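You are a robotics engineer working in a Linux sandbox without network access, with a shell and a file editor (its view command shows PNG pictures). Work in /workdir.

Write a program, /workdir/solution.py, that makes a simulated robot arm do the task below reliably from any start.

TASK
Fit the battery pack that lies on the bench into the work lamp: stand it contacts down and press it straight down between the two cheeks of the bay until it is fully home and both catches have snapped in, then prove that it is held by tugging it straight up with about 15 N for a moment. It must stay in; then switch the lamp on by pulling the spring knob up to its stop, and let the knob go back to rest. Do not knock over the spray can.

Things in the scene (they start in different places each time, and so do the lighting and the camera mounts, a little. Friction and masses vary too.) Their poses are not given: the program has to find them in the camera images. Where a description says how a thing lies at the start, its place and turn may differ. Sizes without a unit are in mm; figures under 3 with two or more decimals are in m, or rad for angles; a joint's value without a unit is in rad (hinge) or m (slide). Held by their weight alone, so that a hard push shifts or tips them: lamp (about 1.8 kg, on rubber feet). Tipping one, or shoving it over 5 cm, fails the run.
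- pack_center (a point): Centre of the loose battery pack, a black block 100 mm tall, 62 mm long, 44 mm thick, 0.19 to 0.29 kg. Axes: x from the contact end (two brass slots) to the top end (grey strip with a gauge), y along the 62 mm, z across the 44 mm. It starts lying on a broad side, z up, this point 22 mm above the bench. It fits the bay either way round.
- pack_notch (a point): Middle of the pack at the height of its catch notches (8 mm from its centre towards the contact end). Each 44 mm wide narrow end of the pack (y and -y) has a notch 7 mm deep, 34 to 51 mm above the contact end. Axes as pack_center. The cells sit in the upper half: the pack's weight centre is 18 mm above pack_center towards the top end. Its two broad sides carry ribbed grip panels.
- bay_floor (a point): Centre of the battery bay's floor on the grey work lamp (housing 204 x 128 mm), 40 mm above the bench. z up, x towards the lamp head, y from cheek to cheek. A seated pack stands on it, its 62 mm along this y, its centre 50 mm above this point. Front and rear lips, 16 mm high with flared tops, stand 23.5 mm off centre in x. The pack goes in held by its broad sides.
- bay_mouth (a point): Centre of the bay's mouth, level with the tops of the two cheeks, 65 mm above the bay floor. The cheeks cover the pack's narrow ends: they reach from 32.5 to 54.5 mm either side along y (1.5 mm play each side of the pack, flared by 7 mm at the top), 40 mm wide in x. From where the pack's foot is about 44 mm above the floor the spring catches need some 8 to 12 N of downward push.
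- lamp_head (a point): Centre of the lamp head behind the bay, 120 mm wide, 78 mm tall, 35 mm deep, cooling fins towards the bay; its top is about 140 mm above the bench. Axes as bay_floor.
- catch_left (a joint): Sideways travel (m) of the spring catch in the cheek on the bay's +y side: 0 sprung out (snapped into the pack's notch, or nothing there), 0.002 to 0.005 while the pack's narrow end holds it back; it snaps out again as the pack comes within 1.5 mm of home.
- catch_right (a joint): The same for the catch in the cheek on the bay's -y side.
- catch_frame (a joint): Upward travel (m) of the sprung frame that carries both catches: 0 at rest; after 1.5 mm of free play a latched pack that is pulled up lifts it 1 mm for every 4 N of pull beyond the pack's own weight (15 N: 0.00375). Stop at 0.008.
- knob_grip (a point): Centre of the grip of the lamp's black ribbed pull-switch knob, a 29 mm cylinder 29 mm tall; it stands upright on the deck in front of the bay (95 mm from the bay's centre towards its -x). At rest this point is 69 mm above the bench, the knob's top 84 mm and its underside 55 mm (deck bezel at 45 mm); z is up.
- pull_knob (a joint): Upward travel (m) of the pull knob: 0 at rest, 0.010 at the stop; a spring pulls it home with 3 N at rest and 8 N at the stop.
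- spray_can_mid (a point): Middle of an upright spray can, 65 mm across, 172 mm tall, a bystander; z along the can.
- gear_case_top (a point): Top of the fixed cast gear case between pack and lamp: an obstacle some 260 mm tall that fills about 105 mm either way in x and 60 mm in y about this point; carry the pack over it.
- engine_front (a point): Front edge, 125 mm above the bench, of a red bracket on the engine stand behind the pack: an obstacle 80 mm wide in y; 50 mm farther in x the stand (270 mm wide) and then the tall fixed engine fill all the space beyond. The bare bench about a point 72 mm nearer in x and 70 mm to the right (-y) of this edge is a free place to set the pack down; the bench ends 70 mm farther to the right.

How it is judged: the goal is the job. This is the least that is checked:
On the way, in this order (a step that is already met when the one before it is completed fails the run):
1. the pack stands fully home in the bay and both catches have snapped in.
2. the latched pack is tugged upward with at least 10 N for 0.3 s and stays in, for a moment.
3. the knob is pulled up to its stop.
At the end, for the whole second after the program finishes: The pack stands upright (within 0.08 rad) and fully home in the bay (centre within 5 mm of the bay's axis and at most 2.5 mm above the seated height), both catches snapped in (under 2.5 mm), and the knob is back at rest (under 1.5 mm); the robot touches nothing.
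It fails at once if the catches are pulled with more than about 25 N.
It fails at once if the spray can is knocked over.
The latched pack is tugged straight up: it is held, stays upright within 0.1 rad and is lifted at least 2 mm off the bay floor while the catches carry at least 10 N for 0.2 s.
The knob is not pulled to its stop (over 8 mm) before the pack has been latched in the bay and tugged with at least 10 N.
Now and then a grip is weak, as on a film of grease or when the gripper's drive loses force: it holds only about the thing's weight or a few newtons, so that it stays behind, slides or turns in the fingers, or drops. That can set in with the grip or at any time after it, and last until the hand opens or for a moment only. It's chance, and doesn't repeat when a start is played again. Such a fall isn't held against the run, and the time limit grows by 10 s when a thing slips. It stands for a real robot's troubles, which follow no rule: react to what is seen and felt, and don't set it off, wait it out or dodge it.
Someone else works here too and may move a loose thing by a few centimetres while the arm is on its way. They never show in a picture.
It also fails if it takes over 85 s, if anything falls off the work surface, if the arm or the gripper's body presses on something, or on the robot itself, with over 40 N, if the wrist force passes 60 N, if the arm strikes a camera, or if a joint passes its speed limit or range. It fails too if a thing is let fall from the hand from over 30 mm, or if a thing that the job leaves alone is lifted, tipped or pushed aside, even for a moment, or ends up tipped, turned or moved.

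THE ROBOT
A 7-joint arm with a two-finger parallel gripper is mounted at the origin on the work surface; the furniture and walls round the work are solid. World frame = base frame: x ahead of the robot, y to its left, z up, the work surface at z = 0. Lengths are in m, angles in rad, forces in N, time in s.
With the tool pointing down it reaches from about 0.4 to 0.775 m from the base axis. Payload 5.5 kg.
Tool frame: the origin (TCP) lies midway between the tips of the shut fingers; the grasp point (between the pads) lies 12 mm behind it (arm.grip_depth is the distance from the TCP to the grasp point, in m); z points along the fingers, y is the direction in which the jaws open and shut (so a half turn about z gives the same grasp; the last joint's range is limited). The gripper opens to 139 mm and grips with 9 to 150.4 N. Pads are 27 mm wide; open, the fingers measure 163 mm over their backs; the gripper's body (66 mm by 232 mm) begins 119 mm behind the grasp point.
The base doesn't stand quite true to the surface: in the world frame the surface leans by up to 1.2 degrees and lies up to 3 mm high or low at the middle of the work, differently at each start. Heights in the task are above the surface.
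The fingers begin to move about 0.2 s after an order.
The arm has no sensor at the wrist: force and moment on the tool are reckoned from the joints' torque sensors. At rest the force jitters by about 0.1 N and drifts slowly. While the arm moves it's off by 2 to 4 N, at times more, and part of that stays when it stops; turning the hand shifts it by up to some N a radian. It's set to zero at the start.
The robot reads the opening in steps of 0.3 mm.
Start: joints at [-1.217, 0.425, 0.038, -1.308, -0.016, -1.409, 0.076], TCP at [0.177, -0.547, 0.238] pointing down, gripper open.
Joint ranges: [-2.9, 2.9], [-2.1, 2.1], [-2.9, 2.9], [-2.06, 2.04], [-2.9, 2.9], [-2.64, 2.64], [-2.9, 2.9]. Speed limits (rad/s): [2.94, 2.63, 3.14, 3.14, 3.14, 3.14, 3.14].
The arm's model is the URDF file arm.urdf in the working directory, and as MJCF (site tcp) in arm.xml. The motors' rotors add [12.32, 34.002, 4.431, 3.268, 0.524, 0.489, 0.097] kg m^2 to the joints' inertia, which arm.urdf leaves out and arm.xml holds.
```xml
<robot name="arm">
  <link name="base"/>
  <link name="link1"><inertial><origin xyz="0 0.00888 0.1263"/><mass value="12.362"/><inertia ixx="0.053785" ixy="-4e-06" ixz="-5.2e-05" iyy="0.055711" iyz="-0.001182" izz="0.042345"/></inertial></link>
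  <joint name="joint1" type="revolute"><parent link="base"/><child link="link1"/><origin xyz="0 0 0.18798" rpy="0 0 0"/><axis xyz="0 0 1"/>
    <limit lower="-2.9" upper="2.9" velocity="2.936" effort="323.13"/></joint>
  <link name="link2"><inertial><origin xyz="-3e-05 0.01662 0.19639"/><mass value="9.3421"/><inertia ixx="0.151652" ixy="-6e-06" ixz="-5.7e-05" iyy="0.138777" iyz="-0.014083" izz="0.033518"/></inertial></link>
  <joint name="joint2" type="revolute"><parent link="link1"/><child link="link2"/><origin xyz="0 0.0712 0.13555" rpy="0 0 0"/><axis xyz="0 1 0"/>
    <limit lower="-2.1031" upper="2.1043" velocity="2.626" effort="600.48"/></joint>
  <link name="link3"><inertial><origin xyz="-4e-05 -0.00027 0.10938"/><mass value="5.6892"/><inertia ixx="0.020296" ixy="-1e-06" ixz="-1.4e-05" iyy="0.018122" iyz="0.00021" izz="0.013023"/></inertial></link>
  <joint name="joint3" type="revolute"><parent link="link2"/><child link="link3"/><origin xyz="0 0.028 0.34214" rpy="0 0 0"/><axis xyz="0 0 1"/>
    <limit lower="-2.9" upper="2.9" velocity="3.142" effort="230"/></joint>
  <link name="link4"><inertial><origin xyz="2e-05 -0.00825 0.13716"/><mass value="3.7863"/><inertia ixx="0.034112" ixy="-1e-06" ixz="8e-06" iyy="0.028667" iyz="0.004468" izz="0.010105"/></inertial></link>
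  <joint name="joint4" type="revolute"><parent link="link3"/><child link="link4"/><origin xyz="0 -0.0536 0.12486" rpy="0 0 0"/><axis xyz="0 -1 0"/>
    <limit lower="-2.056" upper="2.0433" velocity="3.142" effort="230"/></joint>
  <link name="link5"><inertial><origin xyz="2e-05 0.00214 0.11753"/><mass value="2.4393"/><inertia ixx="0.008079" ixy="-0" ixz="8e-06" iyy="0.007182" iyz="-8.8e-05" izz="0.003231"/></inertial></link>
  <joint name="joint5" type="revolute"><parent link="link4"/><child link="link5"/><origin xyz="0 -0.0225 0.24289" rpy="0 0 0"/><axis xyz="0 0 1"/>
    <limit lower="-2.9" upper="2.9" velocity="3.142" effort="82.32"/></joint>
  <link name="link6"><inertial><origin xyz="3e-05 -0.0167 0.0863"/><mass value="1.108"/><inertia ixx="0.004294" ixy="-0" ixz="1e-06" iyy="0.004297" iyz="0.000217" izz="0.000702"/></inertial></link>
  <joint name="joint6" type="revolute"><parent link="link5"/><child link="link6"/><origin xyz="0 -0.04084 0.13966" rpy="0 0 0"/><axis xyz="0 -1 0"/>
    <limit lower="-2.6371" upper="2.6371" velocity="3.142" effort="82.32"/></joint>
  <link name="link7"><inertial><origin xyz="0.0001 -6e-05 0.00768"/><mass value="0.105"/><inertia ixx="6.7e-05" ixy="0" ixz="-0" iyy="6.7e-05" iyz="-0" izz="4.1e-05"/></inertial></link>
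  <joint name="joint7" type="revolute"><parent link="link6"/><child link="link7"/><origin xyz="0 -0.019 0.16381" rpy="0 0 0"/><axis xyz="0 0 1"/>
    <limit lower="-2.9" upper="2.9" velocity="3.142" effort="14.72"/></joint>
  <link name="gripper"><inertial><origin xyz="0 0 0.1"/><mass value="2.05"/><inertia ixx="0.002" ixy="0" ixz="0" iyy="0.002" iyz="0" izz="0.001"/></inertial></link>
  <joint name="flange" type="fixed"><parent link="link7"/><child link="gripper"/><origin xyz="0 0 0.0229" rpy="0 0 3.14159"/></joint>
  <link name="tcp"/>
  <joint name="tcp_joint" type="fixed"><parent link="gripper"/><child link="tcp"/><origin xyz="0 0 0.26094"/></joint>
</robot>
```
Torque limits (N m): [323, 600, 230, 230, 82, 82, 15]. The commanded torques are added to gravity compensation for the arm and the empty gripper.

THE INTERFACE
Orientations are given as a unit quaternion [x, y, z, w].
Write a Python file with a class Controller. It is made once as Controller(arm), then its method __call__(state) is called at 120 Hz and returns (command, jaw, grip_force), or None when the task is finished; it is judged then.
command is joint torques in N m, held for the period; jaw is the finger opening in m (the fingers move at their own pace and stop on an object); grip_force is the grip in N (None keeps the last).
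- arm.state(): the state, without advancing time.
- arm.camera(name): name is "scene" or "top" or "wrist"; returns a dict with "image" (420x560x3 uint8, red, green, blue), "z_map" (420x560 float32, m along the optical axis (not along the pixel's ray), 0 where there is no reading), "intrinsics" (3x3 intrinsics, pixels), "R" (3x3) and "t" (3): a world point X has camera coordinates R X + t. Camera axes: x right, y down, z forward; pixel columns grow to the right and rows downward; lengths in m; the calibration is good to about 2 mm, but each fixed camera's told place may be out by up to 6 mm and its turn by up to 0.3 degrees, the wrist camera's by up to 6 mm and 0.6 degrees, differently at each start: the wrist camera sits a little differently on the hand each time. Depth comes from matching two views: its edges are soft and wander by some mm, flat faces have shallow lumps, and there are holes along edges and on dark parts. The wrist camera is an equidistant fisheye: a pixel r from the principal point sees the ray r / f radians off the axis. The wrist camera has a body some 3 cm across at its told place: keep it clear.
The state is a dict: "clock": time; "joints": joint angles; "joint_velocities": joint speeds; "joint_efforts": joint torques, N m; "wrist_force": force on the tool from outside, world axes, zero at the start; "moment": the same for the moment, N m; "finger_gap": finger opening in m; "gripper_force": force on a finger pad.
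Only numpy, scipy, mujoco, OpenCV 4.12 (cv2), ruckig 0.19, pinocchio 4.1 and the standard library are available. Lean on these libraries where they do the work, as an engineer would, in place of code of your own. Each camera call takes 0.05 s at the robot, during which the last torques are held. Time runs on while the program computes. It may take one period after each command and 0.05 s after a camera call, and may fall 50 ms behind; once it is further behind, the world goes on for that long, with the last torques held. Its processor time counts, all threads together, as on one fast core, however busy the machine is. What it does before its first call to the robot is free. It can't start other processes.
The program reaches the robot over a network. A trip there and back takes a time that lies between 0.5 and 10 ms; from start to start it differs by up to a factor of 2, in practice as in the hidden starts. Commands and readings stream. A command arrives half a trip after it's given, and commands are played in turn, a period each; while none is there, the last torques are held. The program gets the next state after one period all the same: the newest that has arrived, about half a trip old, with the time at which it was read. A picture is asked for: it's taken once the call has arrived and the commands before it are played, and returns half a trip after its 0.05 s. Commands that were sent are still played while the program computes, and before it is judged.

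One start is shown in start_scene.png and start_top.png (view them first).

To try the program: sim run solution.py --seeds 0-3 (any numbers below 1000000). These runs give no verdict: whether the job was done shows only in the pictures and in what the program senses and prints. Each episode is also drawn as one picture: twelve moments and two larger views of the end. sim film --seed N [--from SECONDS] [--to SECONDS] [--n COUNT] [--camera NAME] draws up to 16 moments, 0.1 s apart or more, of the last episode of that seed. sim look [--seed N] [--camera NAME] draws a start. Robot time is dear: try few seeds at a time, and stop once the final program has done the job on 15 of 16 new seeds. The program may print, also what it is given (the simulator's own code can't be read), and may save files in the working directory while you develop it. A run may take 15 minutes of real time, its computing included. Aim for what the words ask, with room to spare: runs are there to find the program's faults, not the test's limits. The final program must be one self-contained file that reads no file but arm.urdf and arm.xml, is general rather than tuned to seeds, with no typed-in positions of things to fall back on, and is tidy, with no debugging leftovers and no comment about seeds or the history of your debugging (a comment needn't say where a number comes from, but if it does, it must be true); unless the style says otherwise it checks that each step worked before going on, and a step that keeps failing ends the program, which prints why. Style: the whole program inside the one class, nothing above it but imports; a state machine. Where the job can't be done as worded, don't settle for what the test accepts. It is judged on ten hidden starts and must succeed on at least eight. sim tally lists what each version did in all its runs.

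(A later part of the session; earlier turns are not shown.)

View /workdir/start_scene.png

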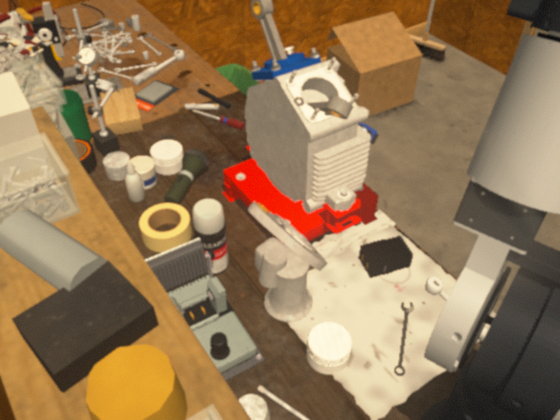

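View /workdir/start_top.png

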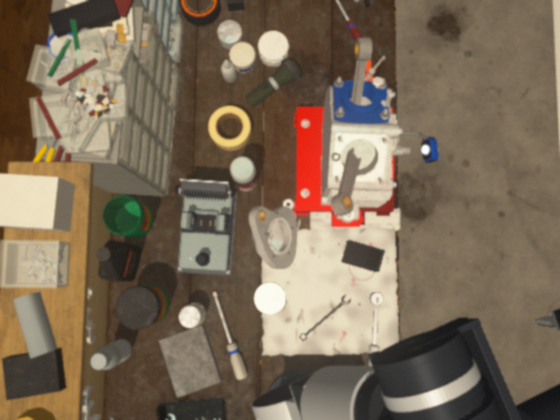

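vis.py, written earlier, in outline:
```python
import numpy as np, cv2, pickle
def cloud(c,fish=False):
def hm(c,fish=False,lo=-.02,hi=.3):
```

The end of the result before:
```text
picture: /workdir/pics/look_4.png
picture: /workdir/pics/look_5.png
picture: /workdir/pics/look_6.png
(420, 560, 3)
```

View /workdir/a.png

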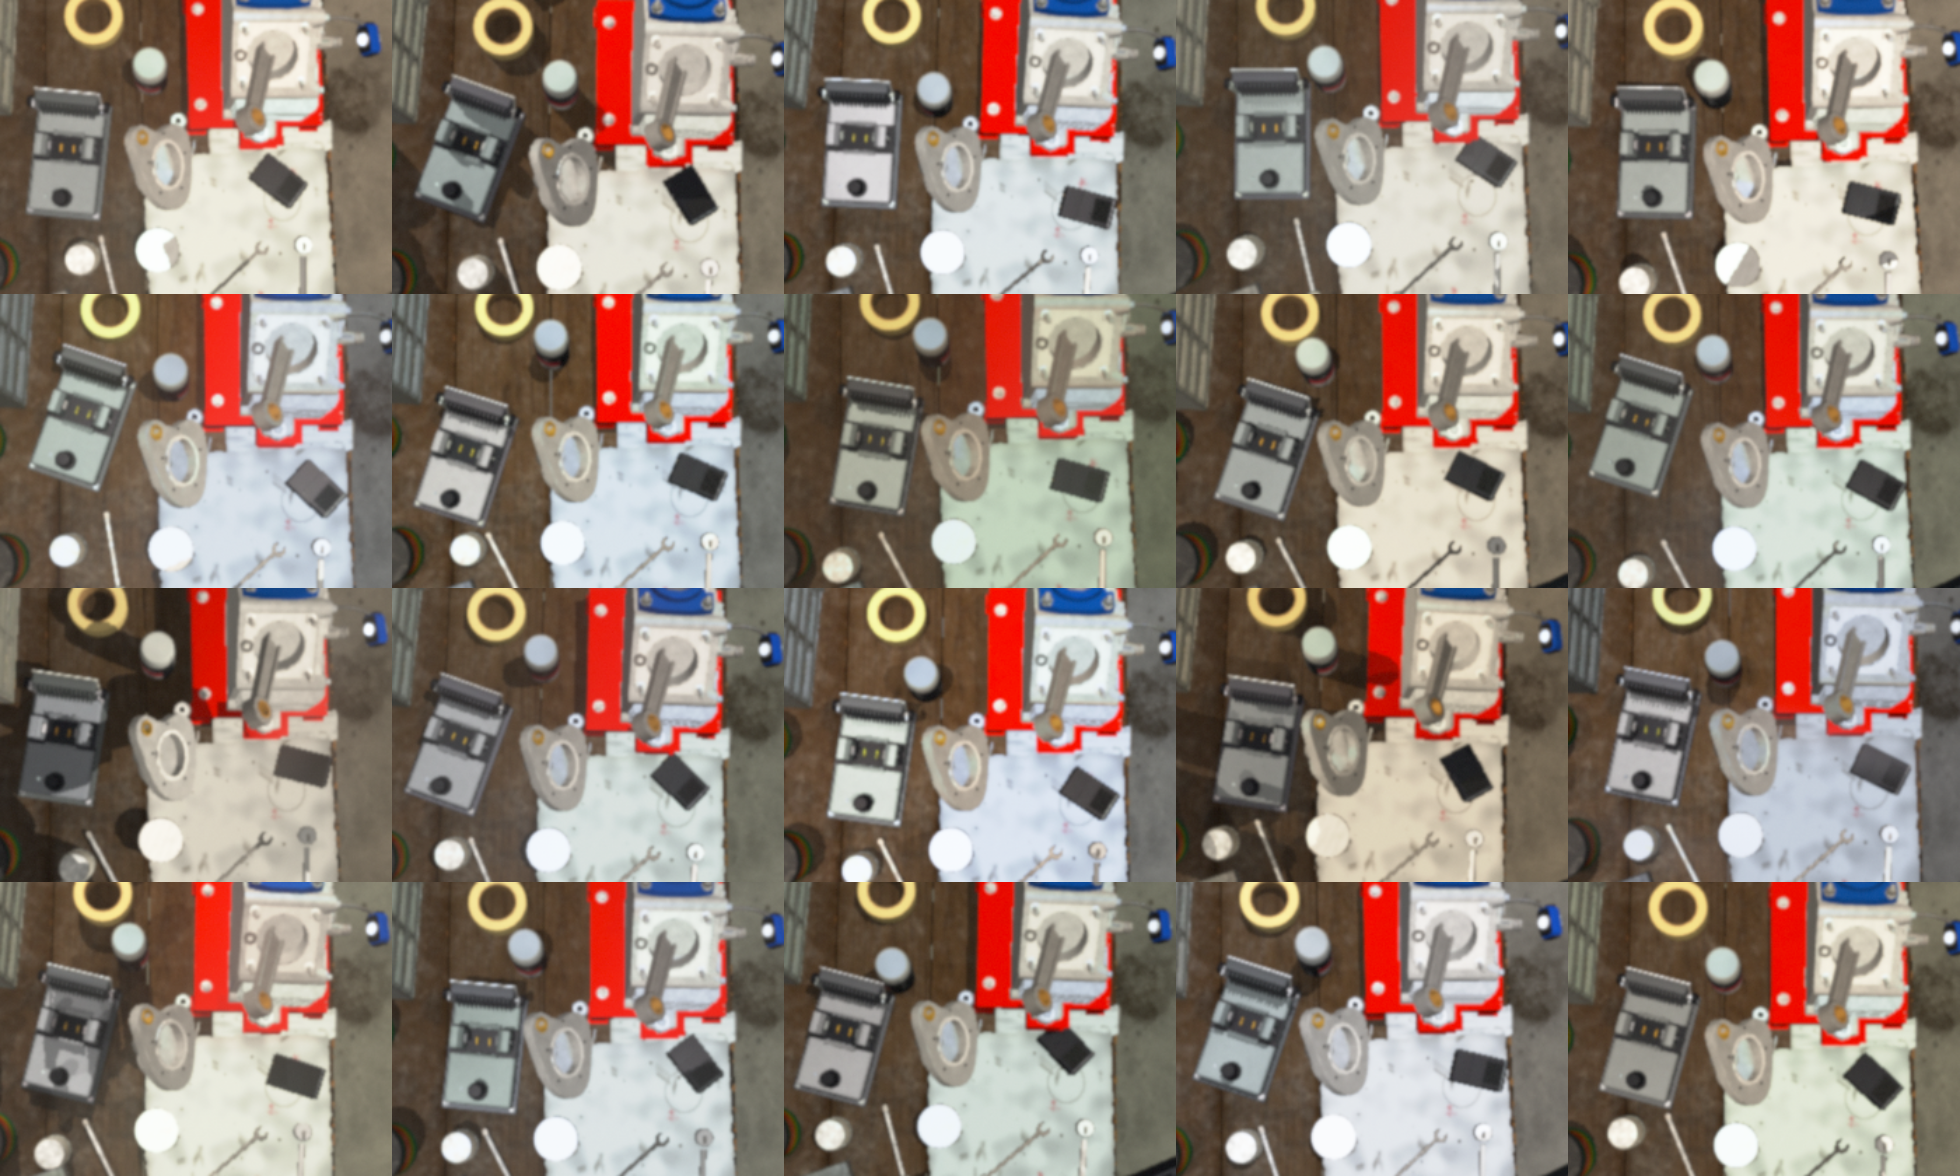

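```bash
cd /workdir; cat > explore.py <<'E'
import numpy as np, pickle, os, mujoco
from scipy.spatial.transform import Rotation as Ro
class Controller:
    def __init__(s, arm):
        s.arm=arm
        s.m=mujoco.MjModel.from_xml_path('arm.xml');s.m.opt.gravity[:]=0;s.d=mujoco.MjData(s.m)
        s.st=arm.state();s.q=s.st['joints'].copy();s.qd=np.zeros(7);s.qdd=np.zeros(7);s.I=np.zeros(7)
        s.log=[];s.pics=[];s.jaw=.139;s.g=s.main()
    def fk(s,q):
        s.d.qpos[:]=q;mujoco.mj_kinematics(s.m,s.d);mujoco.mj_comPos(s.m,s.d)
        J=np.zeros((6,7));mujoco.mj_jacSite(s.m,s.d,J[:3],J[3:],0)
        return s.d.site_xpos[0].copy(),s.d.site_xmat[0].reshape(3,3).copy(),J
    def ik(s,p,R,q):
        q=q.copy()
        for i in range(60):
            a,B,J=s.fk(q);e=np.r_[p-a,Ro.from_matrix(R@B.T).as_rotvec()]
            Ji=np.linalg.pinv(J);n=np.zeros(7);n[2]=-q[2]*.3
            dq=Ji@e+n-Ji@J@n;q+=dq*min(1,.2/abs(dq).max())
        print(p,q.round(2),np.abs(e).max());return q
    def move(s,q1,T):
        q0=s.q.copy();n=int(T*120)
        for i in range(1,n+1):
            u=i/n;D=q1-q0
            s.q=q0+D*(10*u**3-15*u**4+6*u**5);s.qd=D*(30*u**2-60*u**3+30*u**4)/T;s.qdd=D*(60*u-180*u**2+120*u**3)/T**2
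            yield
    def wait(s,T):
        for i in range(int(T*120)): yield
    def snap(s,names):
        for n in names:
            c=s.arm.camera(n);c['name']=n;c['q']=s.st['joints'];s.pics.append(c)
            yield from s.wait(.1)
    def down(s,yaw): return Ro.from_euler('z',yaw).as_matrix()@np.diag([1.,-1,-1])
    def go(s,p,yaw,T):
        yield from s.move(s.ik(np.array(p),s.down(np.radians(yaw)),s.q),T);yield from s.wait(.6)
    def main(s):
        yield from s.snap(['top','scene'])
        yield from s.go([.30,-.32,.33],-72,1.5);yield from s.snap(['wrist','top','scene'])
        yield from s.go([.36,-.2,.25],-10,1.5);yield from s.snap(['wrist','top','scene'])
        s.jaw=.06
        yield from s.go([.37,-.2,.15],0,1.);yield from s.snap(['wrist','top','scene'])
        s.jaw=0
        yield from s.go([.33,-.15,.4],0,1.2);yield from s.snap(['wrist'])
        s.jaw=.139
        yield from s.go([.33,.15,.4],0,1.5);yield from s.snap(['wrist','scene'])
        yield from s.go([.44,.23,.32],0,1.2);yield from s.snap(['wrist','scene'])
        yield from s.go([.48,.22,.30],80,1.5);yield from s.snap(['wrist','scene'])
        yield from s.go([.50,.23,.21],80,1.);yield from s.snap(['wrist','scene'])
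        pickle.dump((s.log,s.pics),open('data/e%d.pkl'%len(os.listdir('data')),'wb'))
    def __call__(s,st):
        s.st=st
        try: next(s.g)
        except StopIteration: return None
        q,qd=st['joints'],st['joint_velocities'];w=15
        e=s.q-s.qd*.012-q;s.I+=e/120
        s.d.qpos[:]=q;s.d.qvel[:]=qd;s.d.qacc[:]=s.qdd+w*w*e+1.6*w*(s.qd-qd)+w*w*3*s.I
        mujoco.mj_inverse(s.m,s.d);tau=s.d.qfrc_inverse.copy()
        s.log.append(dict(st,tau=tau,qr=s.q.copy(),qdr=s.qd.copy(),qddr=s.qdd.copy(),jaw=s.jaw))
        return tau,s.jaw,40
E
sim run explore.py --seeds 1; ls data pics | tail -40
```

```text
seed 1: ran (19.68 s, 0.13 s of it while the program computed)
  peaks (forces smoothed over 0.04 s; joint_speed as a share of its limit): {'wrist_N': 2.3, 'joint_speed': 0.58}
  printed:
    [ 0.3  -0.32  0.33] [-0.73  0.12  0.   -1.48 -0.   -1.55  0.52] 2.377915874022755e-13
    [ 0.36 -0.2   0.25] [-0.42  0.08  0.   -1.73 -0.   -1.33 -0.24] 1.3515468306642e-12
    [ 0.37 -0.2   0.15] [-0.41  0.18  0.   -1.89 -0.   -1.07 -0.41] 1.1593645433435766e-15
    [ 0.33 -0.15  0.4 ] [-0.33 -0.04  0.   -1.46  0.   -1.72 -0.33] 1.221521699147989e-12
    [0.33 0.15 0.4 ] [ 0.53 -0.04  0.   -1.46  0.   -1.72  0.53] 1.2660917211210068e-10
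    [0.44 0.23 0.32] [ 0.56  0.24  0.   -1.35 -0.   -1.55  0.56] 2.108549093984361e-14
    [0.48 0.22 0.3 ] [ 0.5   0.32  0.   -1.31 -0.   -1.52 -0.9 ] 8.850121697849609e-13
    [0.5  0.23 0.21] [ 0.5   0.39 -0.   -1.43  0.   -1.31 -0.9 ] 1.6655163419149217e-15
seed 1 drawn, picture: /workdir/pics/film_7_1.png
1 run
data:
e6.pkl
g0.pkl
g1.pkl
g2.pkl
g3.pkl
g4.pkl
g5.pkl

pics:
film_7_1.png
look_10.png
look_11.png
look_12.png
look_13.png
look_14.png
look_15.png
look_16.png
look_17.png
look_18.png
look_19.png
look_2.png
look_20.png
look_21.png
look_22.png
look_23.png
look_3.png
look_4.png
look_5.png
look_6.png
look_7.png
look_8.png
look_9.png
part_0_0.png
```

```bash
cd /workdir; cat >> vis.py <<'E'
def plot(series,fn,w=1600,h=150):
    rows=[]
    for name,t,Y in series:
        im=np.full((h,w,3),255,np.uint8);Y=np.array(Y,float).reshape(len(t),-1);t=np.array(t);lo,hi=Y.min(),Y.max()+1e-9
        X=((t-t[0])/(t[-1]-t[0])*(w-1))
        for s in np.arange(np.ceil(t[0]),t[-1]):
            x=int((s-t[0])/(t[-1]-t[0])*(w-1));cv2.line(im,(x,0),(x,h),(220,220,220));cv2.putText(im,'%d'%s,(x,h-3),0,.35,(0,0,0))
        y0=int((hi-0)/(hi-lo)*(h-1)) if lo<0<hi else -1;cv2.line(im,(0,y0),(w,y0),(180,180,180))
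        for k in range(Y.shape[1]):
            cv2.polylines(im,[np.c_[X,(hi-Y[:,k])/(hi-lo)*(h-1)].astype(np.int32)],0,[(0,0,220),(0,160,0),(220,0,0),(0,150,150),(150,0,150),(150,150,0),(0,0,0)][k%7])
        cv2.putText(im,'%s [%.4g, %.4g]'%(name,lo,hi),(5,14),0,.5,(0,0,0));im[-1]=0;rows.append(im)
    cv2.imwrite(fn,np.vstack(rows))
E
python -c "
from vis import *
import mujoco
log,pics=pickle.load(open('data/e6.pkl','rb'))
W=[p for p in pics if p['name']=='wrist']
cv2.imwrite('a.png',np.vstack([np.hstack([cv2.resize(p['image'][:280,:,::-1],None,fx=1.6,fy=1.6,interpolation=2) for p in W[i:i+2]]) for i in (0,2,4,6)]))
cv2.imwrite('d.png',np.vstack([np.hstack([cv2.resize(hm(p,1,-.01,.2)[:280],None,fx=1.6,fy=1.6,interpolation=2) for p in W[i:i+2]]) for i in (0,2,4,6)]))
W=[p for p in pics if p['name']!='wrist']
cv2.imwrite('b.png',np.vstack([np.hstack([p['image'][...,::-1] for p in W[i:i+3]]) for i in (0,3,6,9)]))
L={k:np.array([l[k] for l in log]) for k in log[0]};t=L['clock']
m=mujoco.MjModel.from_xml_path('arm.xml');d=mujoco.MjData(m)
G=[]
for q in L['joints']:
    d.qpos[:]=q;mujoco.mj_forward(m,d);G.append(d.qfrc_bias.copy())
G=np.array(G);B=m.dof_armature
S=[('err',t,L['qr']-L['qdr']*.012-L['joints']),('F',t,L['wrist_force']),('M',t,L['moment']),('gap',t,np.c_[L['finger_gap'],L['jaw']])]
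for j in range(7): S.append((f'j{j}',t,np.c_[L['tau'][:,j]+G[:,j]-L['joint_efforts'][:,j]-B[j]*L['qddr'][:,j],L['joint_efforts'][:,j]-G[:,j],L['joint_velocities'][:,j]*5]))
plot(S,'c.png');print(np.unique(np.diff(t).round(4),return_counts=True))
"
```

View /workdir/a.png

View /workdir/d.png

View /workdir/b.png

View /workdir/c.png

```text
(array([0.0083, 0.0084, 0.0583, 0.0584, 0.0666, 0.0667]), array([1361,  682,   10,    4,    2,    4]))
```

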